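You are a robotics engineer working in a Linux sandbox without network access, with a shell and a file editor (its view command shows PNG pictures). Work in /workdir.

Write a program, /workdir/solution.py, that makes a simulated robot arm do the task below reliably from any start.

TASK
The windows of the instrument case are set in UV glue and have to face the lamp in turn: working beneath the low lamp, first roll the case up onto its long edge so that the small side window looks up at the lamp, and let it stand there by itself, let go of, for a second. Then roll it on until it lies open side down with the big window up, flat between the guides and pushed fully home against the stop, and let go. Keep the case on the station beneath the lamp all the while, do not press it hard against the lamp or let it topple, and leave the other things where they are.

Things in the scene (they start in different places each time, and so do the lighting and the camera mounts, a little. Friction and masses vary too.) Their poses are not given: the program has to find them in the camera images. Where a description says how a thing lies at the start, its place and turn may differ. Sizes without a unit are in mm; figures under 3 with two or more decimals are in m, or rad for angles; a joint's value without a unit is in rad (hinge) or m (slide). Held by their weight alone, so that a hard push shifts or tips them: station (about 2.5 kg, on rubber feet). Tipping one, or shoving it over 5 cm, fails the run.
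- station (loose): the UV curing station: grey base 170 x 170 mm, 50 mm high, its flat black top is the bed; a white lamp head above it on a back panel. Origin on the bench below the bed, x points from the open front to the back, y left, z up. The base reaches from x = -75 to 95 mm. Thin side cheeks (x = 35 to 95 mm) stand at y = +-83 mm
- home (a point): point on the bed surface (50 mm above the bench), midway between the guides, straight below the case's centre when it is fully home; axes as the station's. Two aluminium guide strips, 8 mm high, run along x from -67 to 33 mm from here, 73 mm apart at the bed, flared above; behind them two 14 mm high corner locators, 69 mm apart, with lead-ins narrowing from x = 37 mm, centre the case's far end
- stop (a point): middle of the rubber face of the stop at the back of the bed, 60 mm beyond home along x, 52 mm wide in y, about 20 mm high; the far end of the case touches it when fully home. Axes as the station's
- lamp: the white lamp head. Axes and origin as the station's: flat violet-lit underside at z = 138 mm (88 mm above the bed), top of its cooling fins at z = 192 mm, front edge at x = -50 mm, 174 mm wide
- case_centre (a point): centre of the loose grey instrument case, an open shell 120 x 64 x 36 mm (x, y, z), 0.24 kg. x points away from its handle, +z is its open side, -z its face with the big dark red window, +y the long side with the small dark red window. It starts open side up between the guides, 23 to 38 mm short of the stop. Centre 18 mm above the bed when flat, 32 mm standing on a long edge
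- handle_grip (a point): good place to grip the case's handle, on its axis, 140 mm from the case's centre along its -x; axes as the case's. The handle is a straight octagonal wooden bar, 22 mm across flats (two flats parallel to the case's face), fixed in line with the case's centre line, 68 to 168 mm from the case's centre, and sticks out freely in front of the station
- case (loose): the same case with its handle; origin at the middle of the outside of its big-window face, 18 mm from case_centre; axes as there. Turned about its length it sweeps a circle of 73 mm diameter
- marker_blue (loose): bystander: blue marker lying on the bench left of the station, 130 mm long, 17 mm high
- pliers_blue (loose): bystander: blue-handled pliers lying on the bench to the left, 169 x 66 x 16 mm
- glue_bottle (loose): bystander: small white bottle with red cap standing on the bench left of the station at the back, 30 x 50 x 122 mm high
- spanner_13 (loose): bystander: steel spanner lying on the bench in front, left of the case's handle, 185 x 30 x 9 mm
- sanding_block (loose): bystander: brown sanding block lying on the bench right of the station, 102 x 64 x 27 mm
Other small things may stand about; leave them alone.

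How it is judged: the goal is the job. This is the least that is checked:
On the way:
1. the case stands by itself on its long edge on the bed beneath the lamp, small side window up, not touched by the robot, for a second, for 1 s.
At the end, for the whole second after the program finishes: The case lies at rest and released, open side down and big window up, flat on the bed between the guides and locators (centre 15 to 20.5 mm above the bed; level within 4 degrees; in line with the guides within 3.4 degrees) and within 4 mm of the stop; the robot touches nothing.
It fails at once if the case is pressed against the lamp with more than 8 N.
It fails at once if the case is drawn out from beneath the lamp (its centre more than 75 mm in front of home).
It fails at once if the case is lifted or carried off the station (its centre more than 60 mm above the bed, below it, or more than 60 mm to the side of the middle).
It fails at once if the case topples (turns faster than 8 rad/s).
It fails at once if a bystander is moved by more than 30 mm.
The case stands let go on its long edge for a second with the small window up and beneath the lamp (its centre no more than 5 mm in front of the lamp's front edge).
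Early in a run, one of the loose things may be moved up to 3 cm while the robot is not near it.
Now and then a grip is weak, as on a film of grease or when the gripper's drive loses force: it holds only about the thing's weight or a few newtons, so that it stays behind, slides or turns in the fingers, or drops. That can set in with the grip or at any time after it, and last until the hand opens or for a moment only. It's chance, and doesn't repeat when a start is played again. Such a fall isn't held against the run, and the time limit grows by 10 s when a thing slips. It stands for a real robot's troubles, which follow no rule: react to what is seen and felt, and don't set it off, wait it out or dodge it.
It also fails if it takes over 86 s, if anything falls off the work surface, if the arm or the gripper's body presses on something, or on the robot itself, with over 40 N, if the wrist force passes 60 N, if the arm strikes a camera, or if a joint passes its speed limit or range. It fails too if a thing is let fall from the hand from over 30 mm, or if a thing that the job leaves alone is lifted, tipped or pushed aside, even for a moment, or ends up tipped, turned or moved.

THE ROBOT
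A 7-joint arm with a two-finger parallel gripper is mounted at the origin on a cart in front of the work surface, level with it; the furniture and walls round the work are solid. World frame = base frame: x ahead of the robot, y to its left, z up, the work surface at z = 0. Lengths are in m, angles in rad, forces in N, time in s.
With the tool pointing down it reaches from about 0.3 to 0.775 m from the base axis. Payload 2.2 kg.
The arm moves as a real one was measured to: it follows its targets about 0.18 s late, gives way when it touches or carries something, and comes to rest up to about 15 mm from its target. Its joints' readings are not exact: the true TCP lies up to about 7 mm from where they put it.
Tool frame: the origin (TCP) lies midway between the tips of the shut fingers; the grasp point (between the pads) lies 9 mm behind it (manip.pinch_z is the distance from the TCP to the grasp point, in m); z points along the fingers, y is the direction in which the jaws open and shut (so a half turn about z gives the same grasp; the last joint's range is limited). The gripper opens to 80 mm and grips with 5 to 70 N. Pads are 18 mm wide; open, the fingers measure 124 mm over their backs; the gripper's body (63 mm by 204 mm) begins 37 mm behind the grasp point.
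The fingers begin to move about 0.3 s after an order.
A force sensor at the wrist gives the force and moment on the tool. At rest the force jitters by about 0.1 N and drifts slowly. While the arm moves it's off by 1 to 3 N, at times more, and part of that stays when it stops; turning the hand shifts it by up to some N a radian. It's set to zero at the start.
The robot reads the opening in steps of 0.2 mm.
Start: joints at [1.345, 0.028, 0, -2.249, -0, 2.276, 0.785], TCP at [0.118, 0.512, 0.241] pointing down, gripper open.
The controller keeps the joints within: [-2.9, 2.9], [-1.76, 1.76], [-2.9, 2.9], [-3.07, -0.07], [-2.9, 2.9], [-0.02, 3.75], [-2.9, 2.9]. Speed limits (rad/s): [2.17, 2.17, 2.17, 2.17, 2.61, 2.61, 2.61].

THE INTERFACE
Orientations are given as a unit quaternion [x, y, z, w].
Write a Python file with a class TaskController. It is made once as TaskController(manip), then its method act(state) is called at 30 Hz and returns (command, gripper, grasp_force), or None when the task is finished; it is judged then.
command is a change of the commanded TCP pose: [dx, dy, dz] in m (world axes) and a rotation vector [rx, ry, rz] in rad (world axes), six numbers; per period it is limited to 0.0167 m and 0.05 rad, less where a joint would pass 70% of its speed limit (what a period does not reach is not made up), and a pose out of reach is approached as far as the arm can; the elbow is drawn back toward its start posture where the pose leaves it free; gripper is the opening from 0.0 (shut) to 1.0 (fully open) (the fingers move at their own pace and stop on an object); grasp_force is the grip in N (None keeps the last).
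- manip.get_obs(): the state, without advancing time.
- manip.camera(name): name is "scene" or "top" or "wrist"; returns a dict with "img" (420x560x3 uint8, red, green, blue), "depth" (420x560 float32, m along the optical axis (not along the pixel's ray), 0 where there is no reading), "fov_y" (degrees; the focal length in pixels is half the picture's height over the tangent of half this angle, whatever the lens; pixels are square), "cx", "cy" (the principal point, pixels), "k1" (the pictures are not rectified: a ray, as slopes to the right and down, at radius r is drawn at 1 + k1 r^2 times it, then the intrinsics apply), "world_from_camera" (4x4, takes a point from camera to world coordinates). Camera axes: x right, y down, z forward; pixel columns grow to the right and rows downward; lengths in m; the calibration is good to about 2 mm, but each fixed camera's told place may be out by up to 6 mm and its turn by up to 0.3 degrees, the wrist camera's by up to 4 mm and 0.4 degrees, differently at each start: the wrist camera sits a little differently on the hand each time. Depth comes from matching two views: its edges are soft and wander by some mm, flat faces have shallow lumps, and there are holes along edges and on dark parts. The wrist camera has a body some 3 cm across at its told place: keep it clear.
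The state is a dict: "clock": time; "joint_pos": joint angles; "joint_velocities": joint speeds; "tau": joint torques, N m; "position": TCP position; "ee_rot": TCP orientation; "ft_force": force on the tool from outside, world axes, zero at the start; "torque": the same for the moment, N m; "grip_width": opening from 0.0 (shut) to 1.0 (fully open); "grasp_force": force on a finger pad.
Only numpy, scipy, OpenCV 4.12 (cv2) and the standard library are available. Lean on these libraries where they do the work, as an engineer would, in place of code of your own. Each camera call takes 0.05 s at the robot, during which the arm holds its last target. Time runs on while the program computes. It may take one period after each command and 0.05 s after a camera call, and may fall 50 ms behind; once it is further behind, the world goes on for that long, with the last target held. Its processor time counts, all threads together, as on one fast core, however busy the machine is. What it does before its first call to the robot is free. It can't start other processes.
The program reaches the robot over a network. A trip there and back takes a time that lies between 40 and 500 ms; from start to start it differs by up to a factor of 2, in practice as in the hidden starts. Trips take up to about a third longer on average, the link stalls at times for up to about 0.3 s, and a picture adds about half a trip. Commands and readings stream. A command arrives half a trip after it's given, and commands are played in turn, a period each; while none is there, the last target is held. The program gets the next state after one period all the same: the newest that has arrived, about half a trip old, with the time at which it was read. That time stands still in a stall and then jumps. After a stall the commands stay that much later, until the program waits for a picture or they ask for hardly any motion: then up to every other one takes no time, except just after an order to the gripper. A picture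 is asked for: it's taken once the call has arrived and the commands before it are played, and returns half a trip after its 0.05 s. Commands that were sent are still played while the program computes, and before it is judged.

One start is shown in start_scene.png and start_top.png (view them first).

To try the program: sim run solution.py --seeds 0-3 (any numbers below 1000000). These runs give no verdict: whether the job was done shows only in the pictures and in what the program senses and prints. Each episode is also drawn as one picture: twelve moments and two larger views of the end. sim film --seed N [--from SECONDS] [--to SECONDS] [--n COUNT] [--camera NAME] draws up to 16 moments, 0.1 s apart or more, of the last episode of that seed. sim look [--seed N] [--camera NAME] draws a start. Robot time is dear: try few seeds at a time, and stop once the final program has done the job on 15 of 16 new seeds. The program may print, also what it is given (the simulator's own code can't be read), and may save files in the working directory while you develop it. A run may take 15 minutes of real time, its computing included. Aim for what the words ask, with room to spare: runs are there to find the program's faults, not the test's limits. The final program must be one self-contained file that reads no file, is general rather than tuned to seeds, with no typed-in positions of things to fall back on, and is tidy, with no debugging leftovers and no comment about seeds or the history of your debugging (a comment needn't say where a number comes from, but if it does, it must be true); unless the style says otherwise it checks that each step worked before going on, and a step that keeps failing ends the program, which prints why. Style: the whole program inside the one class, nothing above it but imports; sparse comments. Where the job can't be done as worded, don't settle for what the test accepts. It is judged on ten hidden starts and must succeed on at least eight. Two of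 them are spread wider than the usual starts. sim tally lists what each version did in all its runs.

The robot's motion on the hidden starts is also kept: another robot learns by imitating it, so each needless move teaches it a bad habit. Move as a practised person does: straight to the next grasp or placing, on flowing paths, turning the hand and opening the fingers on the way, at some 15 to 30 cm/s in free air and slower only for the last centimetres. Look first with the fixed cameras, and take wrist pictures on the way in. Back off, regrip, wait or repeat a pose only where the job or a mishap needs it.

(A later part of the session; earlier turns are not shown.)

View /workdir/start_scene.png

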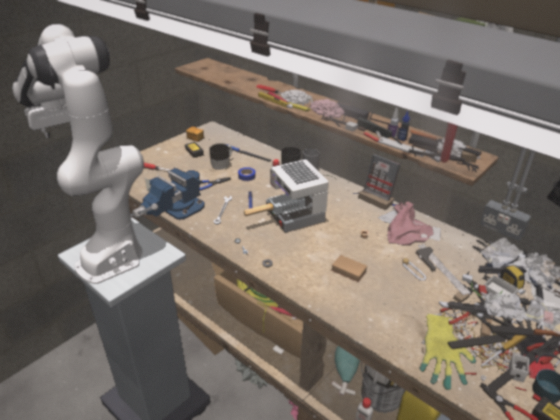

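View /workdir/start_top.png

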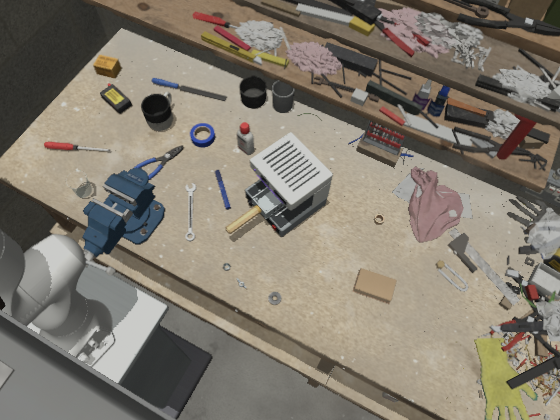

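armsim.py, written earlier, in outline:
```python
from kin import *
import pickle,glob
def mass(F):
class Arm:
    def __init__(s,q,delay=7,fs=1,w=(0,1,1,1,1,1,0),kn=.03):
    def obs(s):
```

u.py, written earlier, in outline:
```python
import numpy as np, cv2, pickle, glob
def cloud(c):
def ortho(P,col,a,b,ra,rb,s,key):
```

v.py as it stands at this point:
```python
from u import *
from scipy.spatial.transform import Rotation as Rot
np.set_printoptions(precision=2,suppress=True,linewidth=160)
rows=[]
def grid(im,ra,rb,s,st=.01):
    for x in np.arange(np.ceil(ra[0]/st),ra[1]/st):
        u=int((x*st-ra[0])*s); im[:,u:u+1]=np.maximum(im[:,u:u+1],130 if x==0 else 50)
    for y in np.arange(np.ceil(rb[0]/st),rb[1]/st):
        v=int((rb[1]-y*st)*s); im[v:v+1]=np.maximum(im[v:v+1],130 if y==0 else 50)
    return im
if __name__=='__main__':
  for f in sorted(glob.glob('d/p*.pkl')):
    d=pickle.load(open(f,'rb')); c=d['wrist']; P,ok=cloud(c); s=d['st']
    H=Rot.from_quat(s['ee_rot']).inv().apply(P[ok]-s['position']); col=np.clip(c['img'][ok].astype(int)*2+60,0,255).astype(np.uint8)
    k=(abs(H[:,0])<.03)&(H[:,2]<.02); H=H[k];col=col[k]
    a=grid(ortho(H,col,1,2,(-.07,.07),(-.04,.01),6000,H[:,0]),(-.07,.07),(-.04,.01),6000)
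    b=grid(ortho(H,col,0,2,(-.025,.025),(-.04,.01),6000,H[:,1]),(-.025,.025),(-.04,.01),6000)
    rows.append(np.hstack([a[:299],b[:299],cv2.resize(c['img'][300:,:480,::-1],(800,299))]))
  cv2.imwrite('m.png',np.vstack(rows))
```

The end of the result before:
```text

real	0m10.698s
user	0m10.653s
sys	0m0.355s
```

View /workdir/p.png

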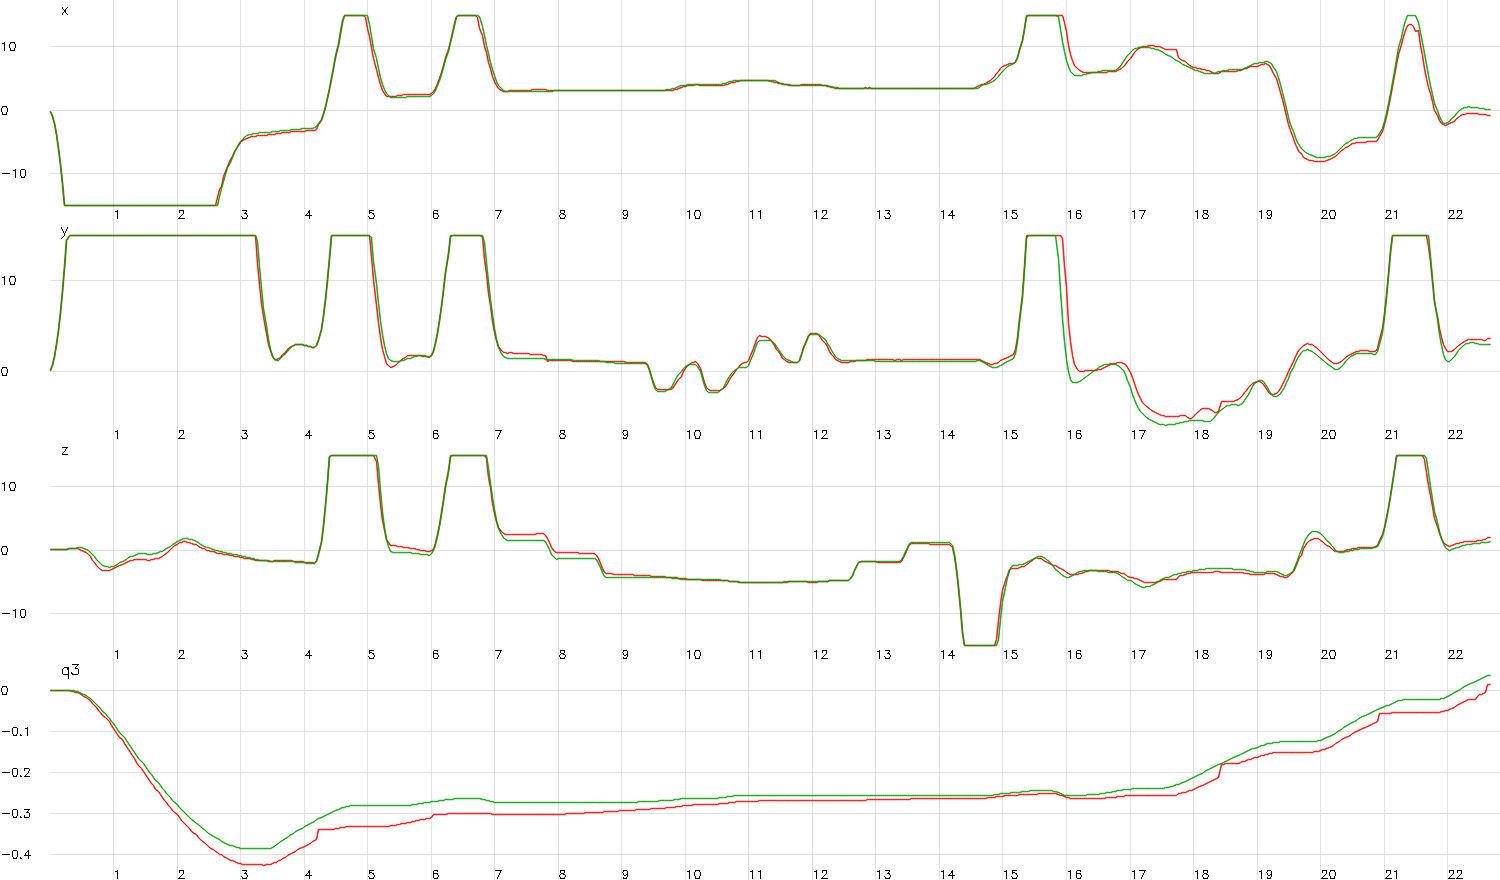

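```bash
cd /workdir; cat > follower.py <<'E'
import numpy as np
from scipy.spatial.transform import Rotation as Rot
class F:
    DH = ((0, .333, 0), (0, 0, -1), (0, .316, 1), (.0825, 0, 1), (-.0825, .384, -1), (0, 0, 1), (.088, 0, 1))
    FLANGE, TOOL = .107, .1122
    KQ, KX = np.diag([40., 30, 50, 25, 35, 25, 10]), np.diag([400.] * 3 + [15.] * 3)
    DQ, DX = np.diag([4., 6, 5, 5, 3, 2, 1]), np.diag([37.] * 3 + [2.] * 3)
    FRICTION = np.array([.8, 1.05, .6, 1.2, 1.07, .42, .52])
    BIAS = np.array([-.1, -.44, 0, -.35, .2, -.04, -.22])
    POSTURE = np.array([0, 1, 1, 1, 1, 1, 0])
    ARM=np.array([1,1,1,.15,.15,.15])
    FS,KI,KS,LAG,DEL=.9,.05,25,.08,.003
    def init(self):
        st=self.state
        self.q_start=st['joint_pos'].copy()
        self.ref=self.cmd=self.pose(); self.trail=[self.ref]*40
        self.q=self.q_start.copy(); self.rub=np.zeros(7); self.trim=np.zeros(6); self.delay=8; self.qv=np.zeros(7); self.wake=0
    def pose(self):
        return self.frame(self.state['position'],Rot.from_quat(self.state['ee_rot']).as_matrix())
    @staticmethod
    def frame(p,R):
        T=np.eye(4);T[:3,:3]=R;T[:3,3]=p;return T
    @staticmethod
    def gap(A,B):
        return np.concatenate([A[...,:3,3]-B[:3,3],Rot.from_matrix(A[...,:3,:3]@B[:3,:3].T).as_rotvec()],-1)
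    def shifted(self,T,d):
        return self.frame(T[:3,3]+d[:3],Rot.from_rotvec(d[3:]).as_matrix()@T[:3,:3])
    def jacobians(self,q):
        T,axes,origins=np.eye(4),[],[]
        for (a,d,twist),angle in zip(self.DH,q):
            c,s,ca=np.cos(angle),np.sin(angle),1-abs(twist)
            T=T@[[c,-s,0,a],[s*ca,c*ca,-twist,-d*twist],[s*twist,c*twist,ca,d*ca],[0,0,0,1]]
            axes.append(T[:3,2]);origins.append(T[:3,3])
        axes,origins=np.array(axes),np.array(origins)
        return [np.hstack([np.cross(axes,T[:3,3]+T[:3,2]*l-origins),axes]).T for l in (self.FLANGE+self.TOOL,self.FLANGE)]
    def follow(self,ref):
        J,Jf=self.jacobians(self.q)
        Ji=np.linalg.pinv(J);free=np.eye(7)-Ji@J
        dq=Ji@self.gap(ref,self.ref)+free@(.02*self.POSTURE*(self.q_start-self.q))
        self.ref=ref
        self.trail=self.trail[1:]+[ref]
        errors=self.gap(np.array(self.trail[-self.delay-12:-self.delay]),self.pose())
        error=errors[np.argmin(np.linalg.norm(errors*self.ARM,axis=1))]
        self.q=self.state['joint_pos']+Ji@self.gap(ref,self.pose())
        speed=np.linalg.norm((errors[-1]-errors[-7])[:3])*5
        calm=1/(1+(speed/.04)**2)
        self.err=error
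        self.trim=np.clip(self.trim+self.KI*calm*error,-self.LIM,self.LIM)
        self.rub+=np.clip(dq/self.DEL+self.KS*calm*(Ji@error)*np.exp(-(dq/.001)**2),-.5,.5)
        self.rub=np.clip(self.rub,-1,1)
        K,D=self.KQ+Jf.T@self.KX@Jf,self.DQ+Jf.T@self.DX@Jf
        lead=J@(np.linalg.solve(K,self.FS*self.FRICTION*self.rub+self.BIAS+D@dq*30)-self.LAG*dq*30)
        step=self.gap(self.shifted(ref,lead+self.trim),self.cmd)
        step/=max(1,np.linalg.norm(step[:3])/.016,np.linalg.norm(step[3:])/.048,np.abs(Ji@step).max()/.047)
        self.cmd=self.shifted(self.cmd,step)
        return step
    LIM=np.array([.006]*3+[.02]*3)
E
cat > tf.py <<'E'
import sys,os
os.environ['OMP_NUM_THREADS']='1';os.environ['OPENBLAS_NUM_THREADS']='1'
from armsim import *
from follower import F
from u import plot,cv2
def run(par,fs=1,delay=7,yaw=-.5,show=False):
    f=F();f.__dict__.update(par)
    Z=Rot.from_euler('z',yaw);o=np.array([.57,-.32,0])
    def H(x,y,z,l,back=0,pitch=0):
        R=(Z*Rot.from_euler('y',-np.radians(pitch))*Rot.from_euler('x',np.pi+np.radians(l))).as_matrix();return f.frame(o+Z.apply([x,y,z])+R[:,2]*(.007-back),R)
    L=H(-.2,0,.068,-40,.15,20)
    a=Arm(ik(np.array([.3,.2,-.35,-2.1,-.5,1.9,1.6]),L[:3,3],L[:3,:3],0),delay,fs,kn=.02);f.state=a.obs();f.init();f.q_start=q0;f.delay=delay+1
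    h=lambda t:.05+.032*abs(np.sin(t))+.018*abs(np.cos(t))
    segs=[(.5,lambda u:L),(1.2,lambda u:H(-.2+.02*u,0,.068,-40-5*u,.15*(1-u),20*(1-u))),(1,lambda u:H(-.18,0,.068,-45)),
      (2.2,lambda u:H(-.18,0,h(u*np.pi/2),-45+90*u)),(.8,lambda u:H(-.18,0,.082,45)),(1.7,lambda u:H(-.18,0,.082,45-90*u)),(1,lambda u:H(-.18,0,.082,-45)),
      (2.2,lambda u:H(-.18,0,h((1+u)*np.pi/2),-45+90*u)),(1.2,lambda u:H(-.18+.03*u,0,.068,45)),(1.5,lambda u:H(-.15,0,.068,45))]
    refs=[];P=[]
    for T,fn in segs:
        n=int(T*30)
        for i in range(1,n+1):
            u=i/n;r=fn(u*u*(3-2*u));f.state=a.obs();refs.append(r);P.append(f.pose());a.step(f.follow(r))
    refs=np.array(refs);E=[]
    for i,p in enumerate(P):
        e=f.gap(refs[max(0,i-delay-6):max(1,i-delay)],p);d=np.diff(e,axis=0)
        e=np.concatenate([e]+[e[:-1]+d*k/4 for k in(1,2,3)]);e=-e[np.argmin(np.linalg.norm(e*f.ARM,axis=1))]
        E.append(np.r_[Z.inv().apply(e[:3])*1e3,np.degrees(Z.inv().apply(e[3:]))])
    E=np.array(E)[60:];return E
if __name__=='__main__':
    from multiprocessing import Pool
    P=[dict(FS=0,KI=0,KS=0),dict(KI=0,KS=0),dict(KS=0),dict(),dict(FS=1.),dict(KI=.025),dict(KI=.025,KS=10),dict(LAG=.04),dict(LAG=.12),dict(DEL=.001),dict(DEL=.006)]
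    C=[(1,7,-.5),(1.2,9,-.2),(.8,5,-.8)]
    R=Pool(4).starmap(run,[(p,*c) for p in P for c in C])
    np.set_printoptions(precision=1,suppress=True,linewidth=200)
    for i,p in enumerate(P): print(*[f'{np.sqrt((E[:,:3]**2).sum(1).mean()):.1f} {abs(E).max(0)}' for E in R[3*i:3*i+3]],p)
    S=[]
    for E in R[9:12]: t=np.arange(len(E))/30+2;S+=[('p',t,E[:,:3]),('r',t,E[:,3:])]
    cv2.imwrite('p.png',plot(S))
E
time python3 tf.py
```

View /workdir/p.png

```text
6.6 [10.9  9.7  5.   6.4  1.1  0.7] 8.0 [10.5 10.2  6.4  5.8  1.8  1.1] 5.6 [10.9  8.5  6.9  8.9  1.   0.6] {'FS': 0, 'KI': 0, 'KS': 0}
3.2 [6.4 8.3 3.5 5.1 0.6 0.5] 3.8 [8.3 7.3 4.5 5.  1.1 0.6] 3.5 [5.4 6.6 4.9 7.6 0.6 0.5] {'KI': 0, 'KS': 0}
4.7 [7.5 8.5 6.3 5.  0.7 0.7] 5.1 [9.8 8.5 7.  5.2 1.  0.7] 5.5 [8.9 7.8 7.6 6.7 1.2 0.8] {'KS': 0}
4.0 [6.6 8.6 4.7 5.1 0.6 0.5] 4.7 [9.4 8.8 6.9 5.3 1.  0.6] 4.1 [5.6 8.  7.  7.6 0.6 0.6] {}
4.0 [6.  8.6 5.1 4.9 0.7 0.5] 4.6 [9.1 8.1 6.3 5.2 1.  0.6] 4.2 [5.  8.3 6.9 7.4 0.7 0.6] {'FS': 1.0}
3.5 [6.  9.5 4.1 5.3 0.5 0.5] 3.9 [7.7 8.6 6.2 5.4 1.1 0.6] 3.6 [4.4 8.  5.7 7.6 0.6 0.6] {'KI': 0.025}
3.5 [5.9 9.4 4.3 5.3 0.6 0.6] 3.9 [7.6 8.6 6.3 5.4 1.1 0.7] 3.8 [4.6 7.8 5.3 7.5 0.8 0.7] {'KI': 0.025, 'KS': 10}
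4.4 [7.1 8.5 5.  2.8 0.6 0.6] 5.3 [10.   8.2  7.1  3.1  1.   0.7] 4.4 [6.3 8.3 7.  5.4 0.7 0.7] {'LAG': 0.04}
3.7 [5.9 8.9 4.  7.4 0.6 0.5] 4.5 [9.1 9.5 6.6 7.5 1.  0.6] 3.9 [5.3 7.4 6.4 9.7 0.6 0.6] {'LAG': 0.12}
4.0 [6.3 8.4 4.7 5.2 0.6 0.5] 4.6 [8.9 8.7 6.9 5.4 1.  0.6] 4.0 [4.7 8.2 6.9 7.6 0.7 0.6] {'DEL': 0.001}
4.1 [6.9 8.7 4.8 5.1 0.6 0.5] 4.8 [9.8 8.9 7.  5.3 1.  0.6] 4.2 [6.6 8.  6.9 7.5 0.7 0.6] {'DEL': 0.006}

real	1m17.222s
user	3m34.209s
sys	0m0.664s
```

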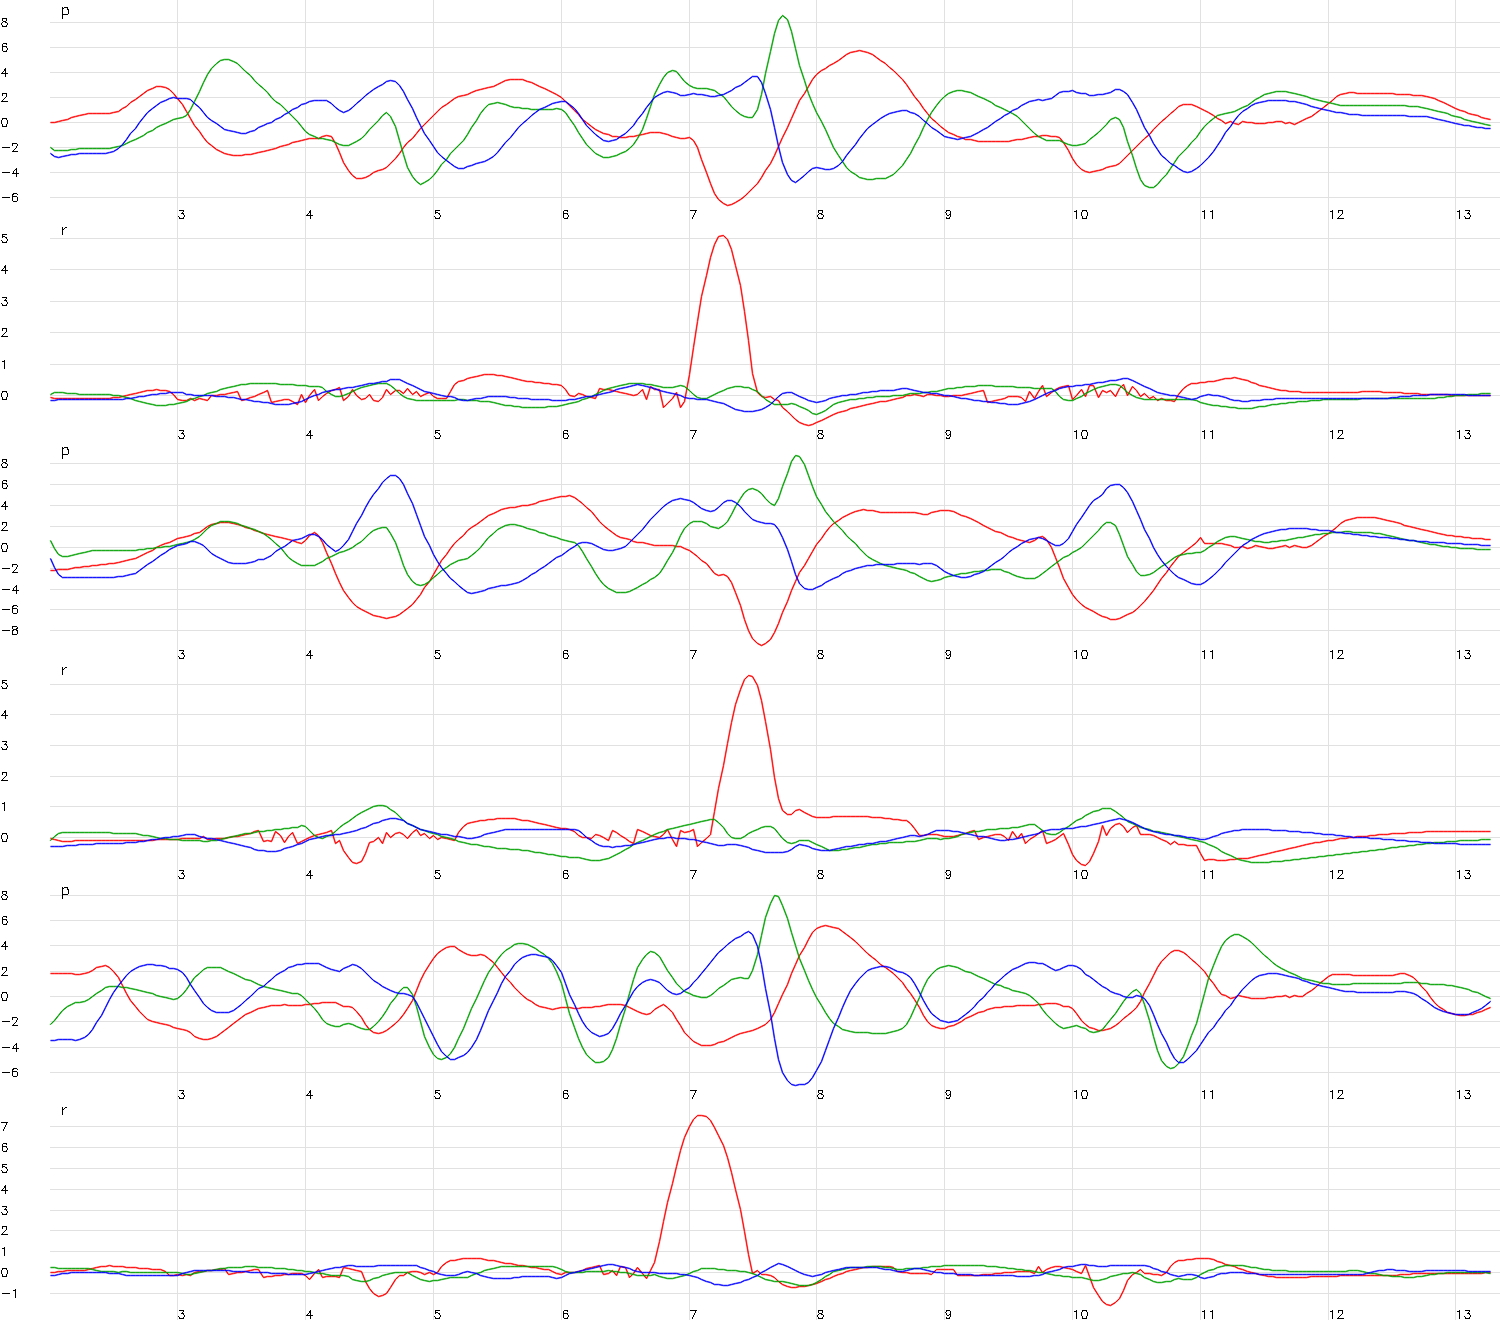

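```bash
cd /workdir; python3 - <<'E'
s=open('follower.py').read()
s=s[:s.index('    def jacobians')]
s=s.replace("self.wake=0","self.vel=np.zeros(6); self.spots=[self.kinematics(self.q)[0]]*2")
s+='''
    LUMPS=np.array([0,0,3.,3.6,1.2,2.,0,1.3,0])
    STEP=np.array([.046]*4+[.056]*3)
    LIM=np.array([.006]*3+[.02]*3)
    FS,KI,KS,LAG,DEL,W,MS=1.,.03,15,.0,.002,.5,1.
    def kinematics(self,q):
        T,axes,spots=np.eye(4),[],[]
        for (a,d,twist),angle in zip(self.DH,q):
            c,s,ca=np.cos(angle),np.sin(angle),1-abs(twist)
            T=T@[[c,-s,0,a],[s*ca,c*ca,-twist,-d*twist],[s*twist,c*twist,ca,d*ca],[0,0,0,1]]
            axes.append(T[:3,2]);spots.append(T[:3,3])
        spots=np.array(spots+[T[:3,3]+T[:3,2]*l for l in (self.FLANGE,self.FLANGE+self.TOOL)]);axes=np.array(axes)
        linear=np.cross(axes,spots[:,None]-spots[:7])*np.tri(9,7)[...,None]
        return spots,linear,np.hstack([linear[8],axes]).T,np.hstack([linear[7],axes]).T
    def follow(self,goal):
        self.vel+=self.W*(.5*self.W*self.gap(goal,self.ref)-self.vel)*1.0
        ref=self.ref=self.shifted(self.ref,self.vel)
        spots,linear,J,Jf=self.kinematics(self.q)
        Ji=np.linalg.pinv(J);free=np.eye(7)-Ji@J
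        move=self.vel.copy(); move[:3]=ref[:3,3]-spots[8]
        dq=Ji@move+free@(.02*self.POSTURE*(self.q_start-self.q))
        self.q=self.q+dq+self.AN*(self.state['joint_pos']+Ji@self.gap(ref,self.pose())-self.q-dq)
        accel=(spots-2*self.spots[1]+self.spots[0])*900; self.spots=[self.spots[1],spots]
        inertia=self.MS*np.einsum('i,ijk,ik->j',self.LUMPS,linear,accel)
        self.trail=self.trail[1:]+[ref]
        errors=self.gap(np.array(self.trail[-self.delay-10:-self.delay+2]),self.pose())
        error=errors[np.argmin(np.linalg.norm(errors*self.ARM,axis=1))]
        speed=np.linalg.norm((errors[-1]-errors[-7])[:3])*5
        calm=1/(1+(speed/.04)**2)
        self.trim=np.clip(self.trim+self.KI*calm*error,-self.LIM,self.LIM)
        self.rub+=np.clip(dq/self.DEL+self.KS*calm*(Ji@error)*np.exp(-(dq/.001)**2),-.5,.5)
        self.rub=np.clip(self.rub,-1,1)
        K,D=self.KQ+Jf.T@self.KX@Jf,self.DQ+Jf.T@self.DX@Jf
        lead=J@(np.linalg.solve(K,self.FS*self.FRICTION*self.rub+self.BIAS+D@dq*30+inertia)-self.LAG*dq*30)
        step=self.gap(self.shifted(ref,lead+self.trim),self.cmd)
        step/=max(1,np.linalg.norm(step[:3])/.016,np.linalg.norm(step[3:])/.048,np.abs(Ji@step/self.STEP).max())
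        self.cmd=self.shifted(self.cmd,step)
        return step
    AN=.02
'''
open('follower.py','w').write(s)
s=open('tf.py').read()
s=s.replace("(2.2,","(2.6,").replace("(1.7,","(2.2,").replace("r=fn(u*u*(3-2*u))","r=fn((1-np.cos(np.pi*u))/2)").replace("refs.append(r);P.append(f.pose());a.step(f.follow(r))","P.append(f.pose());a.step(f.follow(r));refs.append(f.ref)").replace("max(1,i-delay)]","max(1,i-delay+3)]")
a=s.index("    P=[dict(FS");b=s.index("    C=[")
s=s[:a]+"    P=[dict(KI=0,KS=0,MS=0),dict(KI=0,KS=0),dict(KS=0),dict(),dict(KI=0),dict(KI=.015),dict(KS=40),dict(LAG=.04),dict(DEL=.0007),dict(DEL=.005)]\n"+s[b:]
open('tf.py','w').write(s)
E
time python3 tf.py
```

View /workdir/p.png

```text
3.1 [5.6 3.4 5.5 0.6 0.6 0.5] 3.1 [5.1 4.4 4.8 0.5 0.8 0.7] 3.6 [6.5 4.  6.  0.9 0.7 0.5] {'KI': 0, 'KS': 0, 'MS': 0}
1.9 [4.3 3.4 1.4 0.3 0.6 0.5] 2.2 [4.5 4.6 2.  0.3 0.8 0.7] 2.5 [5.1 3.5 2.2 0.6 0.8 0.6] {'KI': 0, 'KS': 0}
2.2 [3.9 3.3 1.8 0.3 0.6 0.6] 2.3 [3.8 5.2 2.7 0.3 0.7 0.7] 3.4 [6.  4.8 3.2 1.5 1.  0.6] {'KS': 0}
2.1 [3.7 3.3 1.6 0.3 0.6 0.6] 2.2 [3.8 5.2 2.7 0.3 0.7 0.7] 2.8 [4.9 4.1 3.1 1.5 0.9 0.6] {}
1.9 [4.3 3.4 1.4 0.3 0.6 0.5] 2.2 [4.5 4.6 2.  0.3 0.8 0.7] 2.5 [4.9 3.5 2.2 0.6 0.8 0.6] {'KI': 0}
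1.9 [3.7 3.2 1.5 0.3 0.5 0.5] 2.1 [3.9 4.8 2.5 0.3 0.7 0.7] 2.6 [4.7 3.7 2.3 0.8 0.8 0.5] {'KI': 0.015}
2.0 [3.6 3.3 1.5 0.3 0.5 0.5] 2.2 [3.9 5.2 2.7 0.3 0.6 0.7] 2.5 [3.9 4.1 2.9 0.8 0.7 0.5] {'KS': 40}
1.6 [2.2 3.  1.2 0.4 0.5 0.5] 2.2 [3.9 4.2 3.4 0.4 0.6 0.6] 2.4 [3.6 3.7 2.  0.5 0.8 0.5] {'LAG': 0.04}
2.1 [3.5 3.3 1.5 0.3 0.6 0.6] 2.2 [3.6 5.2 2.6 0.3 0.7 0.7] 2.9 [5.1 4.  3.1 1.4 0.9 0.6] {'DEL': 0.0007}
2.2 [4.4 3.3 2.1 0.3 0.6 0.6] 2.3 [4.4 5.2 3.1 0.3 0.7 0.7] 2.8 [4.8 4.5 3.2 1.5 0.8 0.5] {'DEL': 0.005}

real	1m13.444s
user	3m38.113s
sys	0m0.553s
```

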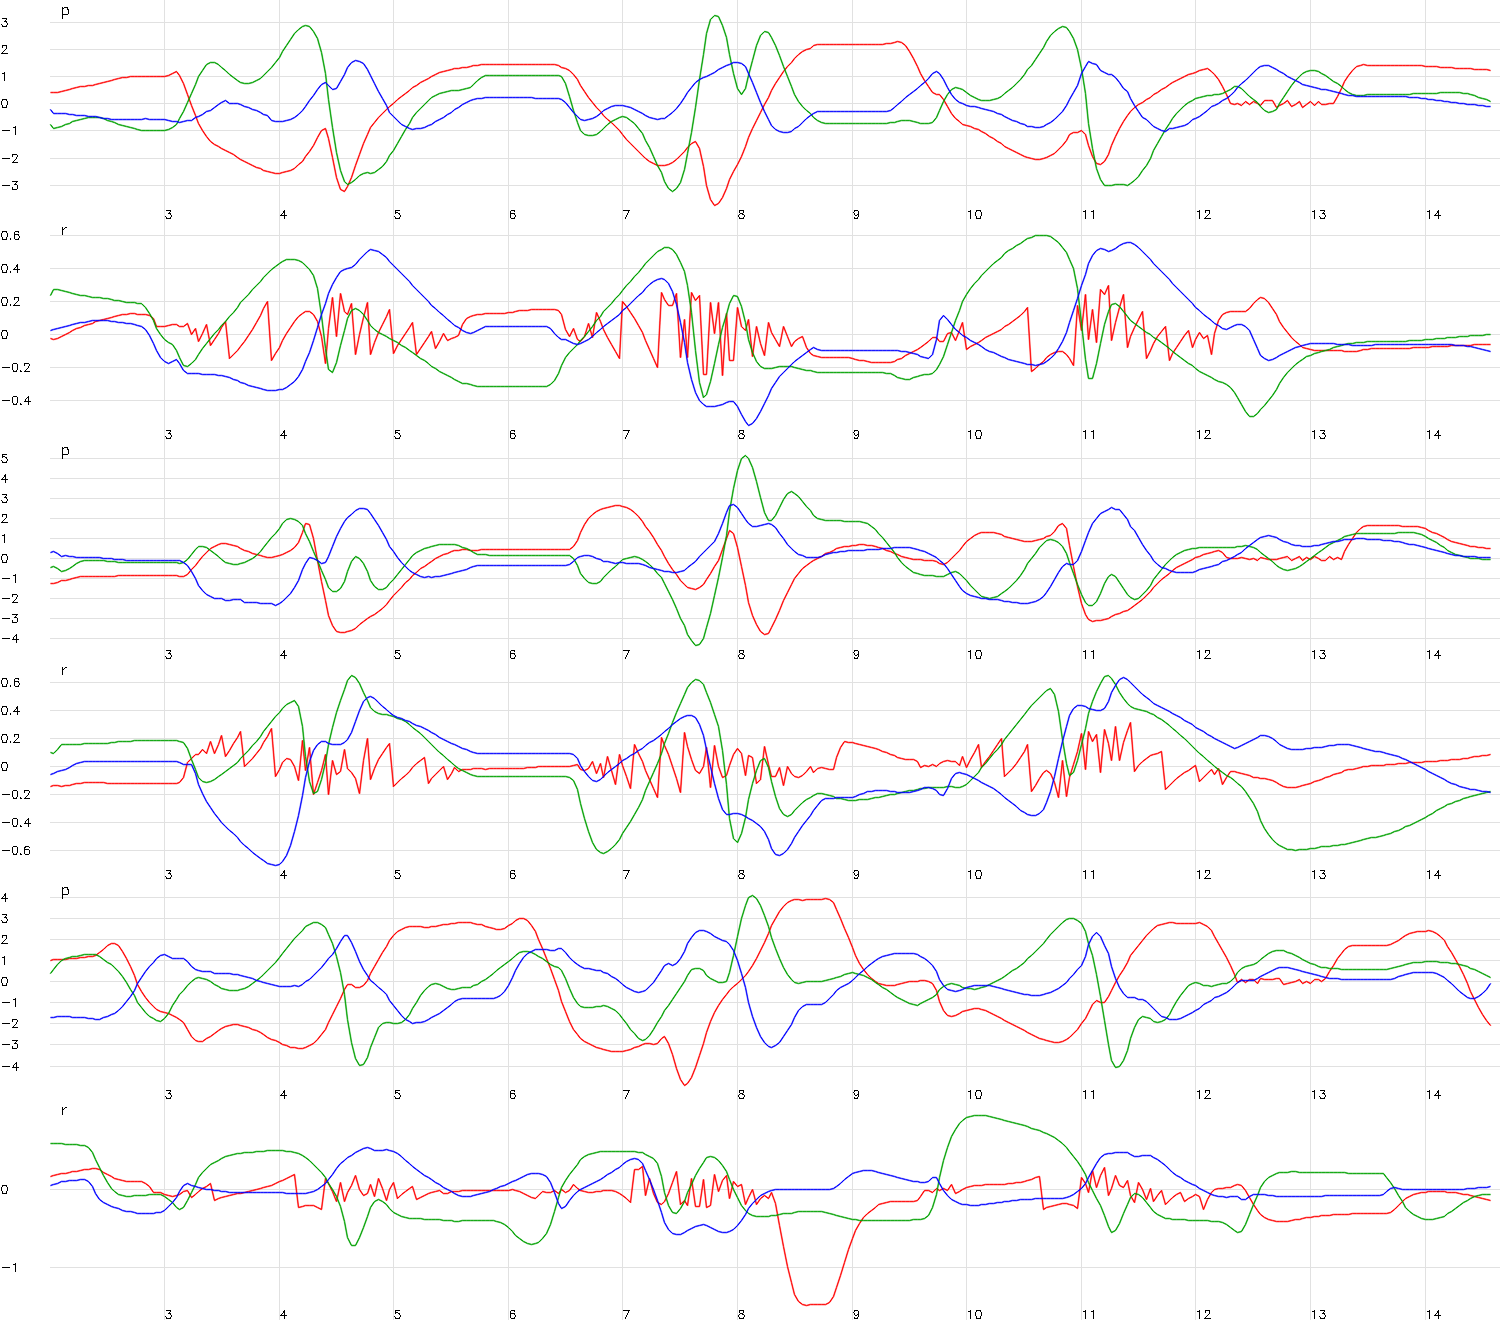

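```bash
cd /workdir; sed -i 's/FS,KI,KS,LAG,DEL,W,MS=.*/FS,KI,KS,LAG,DEL,W,MS=1.,.02,40,.04,.002,.5,1./' follower.py; (cat follower.py; sed -n '/^def cloud/,/^class/p' probe2.py | head -n -1; cat <<'E'
import pickle,time,cv2
class TaskController(F):
    def __init__(s, manip):
        s.m=manip; s.g=s.run(); s.log=[]; s.pics=[]
    def act(s, st):
        s.state=st
        try: c=next(s.g)
        except StopIteration:
            pickle.dump((s.log,s.pics),open(f'/workdir/d/r{int(time.time()*1000)}.pkl','wb')); return None
        s.log.append((st,s.ref,s.cmd)); return c
    def pic(s,n):
        c=s.m.camera(n); s.pics.append((n,c,s.m.get_obs())); return c
    def move(s,G,T,hold=0,bump=np.zeros(6)):
        A=s.goal; d=s.gap(G,A); n=int(T*30)
        for i in range(1,n+1+int(hold*30)):
            u=min(1,i/n); u=(1-np.cos(np.pi*u))/2
            s.goal=s.shifted(A,d*u+bump*4*u*(1-u))
            yield s.follow(s.goal),1.0,None
    def run(s):
        s.init(); s.goal=s.ref
        c=s.pic('top'); P,ok=cloud(c)
        m=ok&(abs(P[...,2]-.185)<.025)&(P[...,0]>.3)&(P[...,0]<.8)&(abs(P[...,1]+.2)<.4)
        n,l,stt,_=cv2.connectedComponentsWithStats(m.astype(np.uint8)); k=1+stt[1:,4].argmax()
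        Q=P[l==k][:,:2]; (cx,cy),wh,a=cv2.minAreaRect(Q.astype(np.float32)); a=np.radians(a)
        a=(a+.5+np.pi/4)%(np.pi/2)-np.pi/4-.5
        print(cx,cy,wh,a)
        Z=Rot.from_euler('z',a); o=np.array([cx,cy,0])-Z.apply([.022,0,0])
        s.pics.append(('S',s.frame(o,Z.as_matrix()),0))
        def H(x,l,back=0,pitch=0):
            R=(Z*Rot.from_euler('x',np.pi+np.radians(l))*Rot.from_euler('y',np.radians(pitch))).as_matrix()
            return s.frame(o+Z.apply([x,0,.068])+R[:,2]*(.007-back),R)
        yield from s.move(H(-.18,-38,.18,25),3.4,0,np.array([.05,0,.03,0,0,0])); s.pic('wrist')
        yield from s.move(s.goal,.1,.7); s.pic('wrist')
        yield from s.move(H(-.18,-45,.045),1.,0); s.pic('wrist')
        yield from s.move(s.goal,.1,.7); s.pic('wrist')
        yield from s.move(H(-.18,45,.045),2.4,.7); s.pic('wrist')
        yield from s.move(H(-.18,40,.1,20),.8,.7); s.pic('wrist')
        yield from s.move(s.goal,.1)
E
) > probe3.py; sim run probe3.py --seeds 4-6; cat > v2.py <<'E'
from v import *
from follower import F
f=F();rows=[];S=[]
for fn in sorted(glob.glob('d/r*')):
    log,pics=pickle.load(open(fn,'rb'))
    w=[c for n,c,s in pics if n=='wrist']
    rows.append(np.hstack([w[i]['img'][...,::-1] for i in(0,2,5)]))
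    refs=np.array([l[1] for l in log]);E=[]
    for i,l in enumerate(log):
        f.state=l[0];e=f.gap(refs[max(0,i-16):max(1,i-3)],f.pose());d=np.diff(e,axis=0)
        e=np.concatenate([e]+[e[:-1]+d*k/4 for k in(1,2,3)]);E.append(-e[np.argmin(np.linalg.norm(e*f.ARM,axis=1))])
    E=np.array(E);t=[l[0]['clock'] for l in log]
    S+=[('p',t,np.clip(E[:,:3]*1e3,-9,9)),('r',t,np.clip(np.degrees(E[:,3:]),-2,2))]
cv2.imwrite('m.png',np.vstack(rows));cv2.imwrite('p.png',plot(S))
E
python3 v2.py
```

View /workdir/m.png

View /workdir/p.png

```text
seed 4: ran (14.18 s)
  peaks (forces smoothed over 0.04 s; joint_speed as a share of its limit): {'wrist_N': 1.01, 'joint_speed': 0.68}
  printed:
    0.5287326574325562 -0.3221096694469452 (0.17667798697948456, 0.14902938902378082) -0.5470874569386339
seed 5: ran (14.03 s)
  peaks (forces smoothed over 0.04 s; joint_speed as a share of its limit): {'wrist_N': 1.06, 'joint_speed': 0.67}
  printed:
    0.5882618427276611 -0.29738372564315796 (0.17124293744564056, 0.14355391263961792) -0.5082054381815317
seed 6: ran (14.77 s)
  peaks (forces smoothed over 0.04 s; joint_speed as a share of its limit): {'wrist_N': 1.13, 'joint_speed': 0.68}
  printed:
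    0.5642630457878113 -0.29892513155937195 (0.17115598917007446, 0.15305359661579132) -0.47111506104778034
seed 4 drawn, picture: /workdir/pics/film_9_4.png
seed 5 drawn, picture: /workdir/pics/film_9_5.png
seed 6 drawn, picture: /workdir/pics/film_9_6.png
3 run
```

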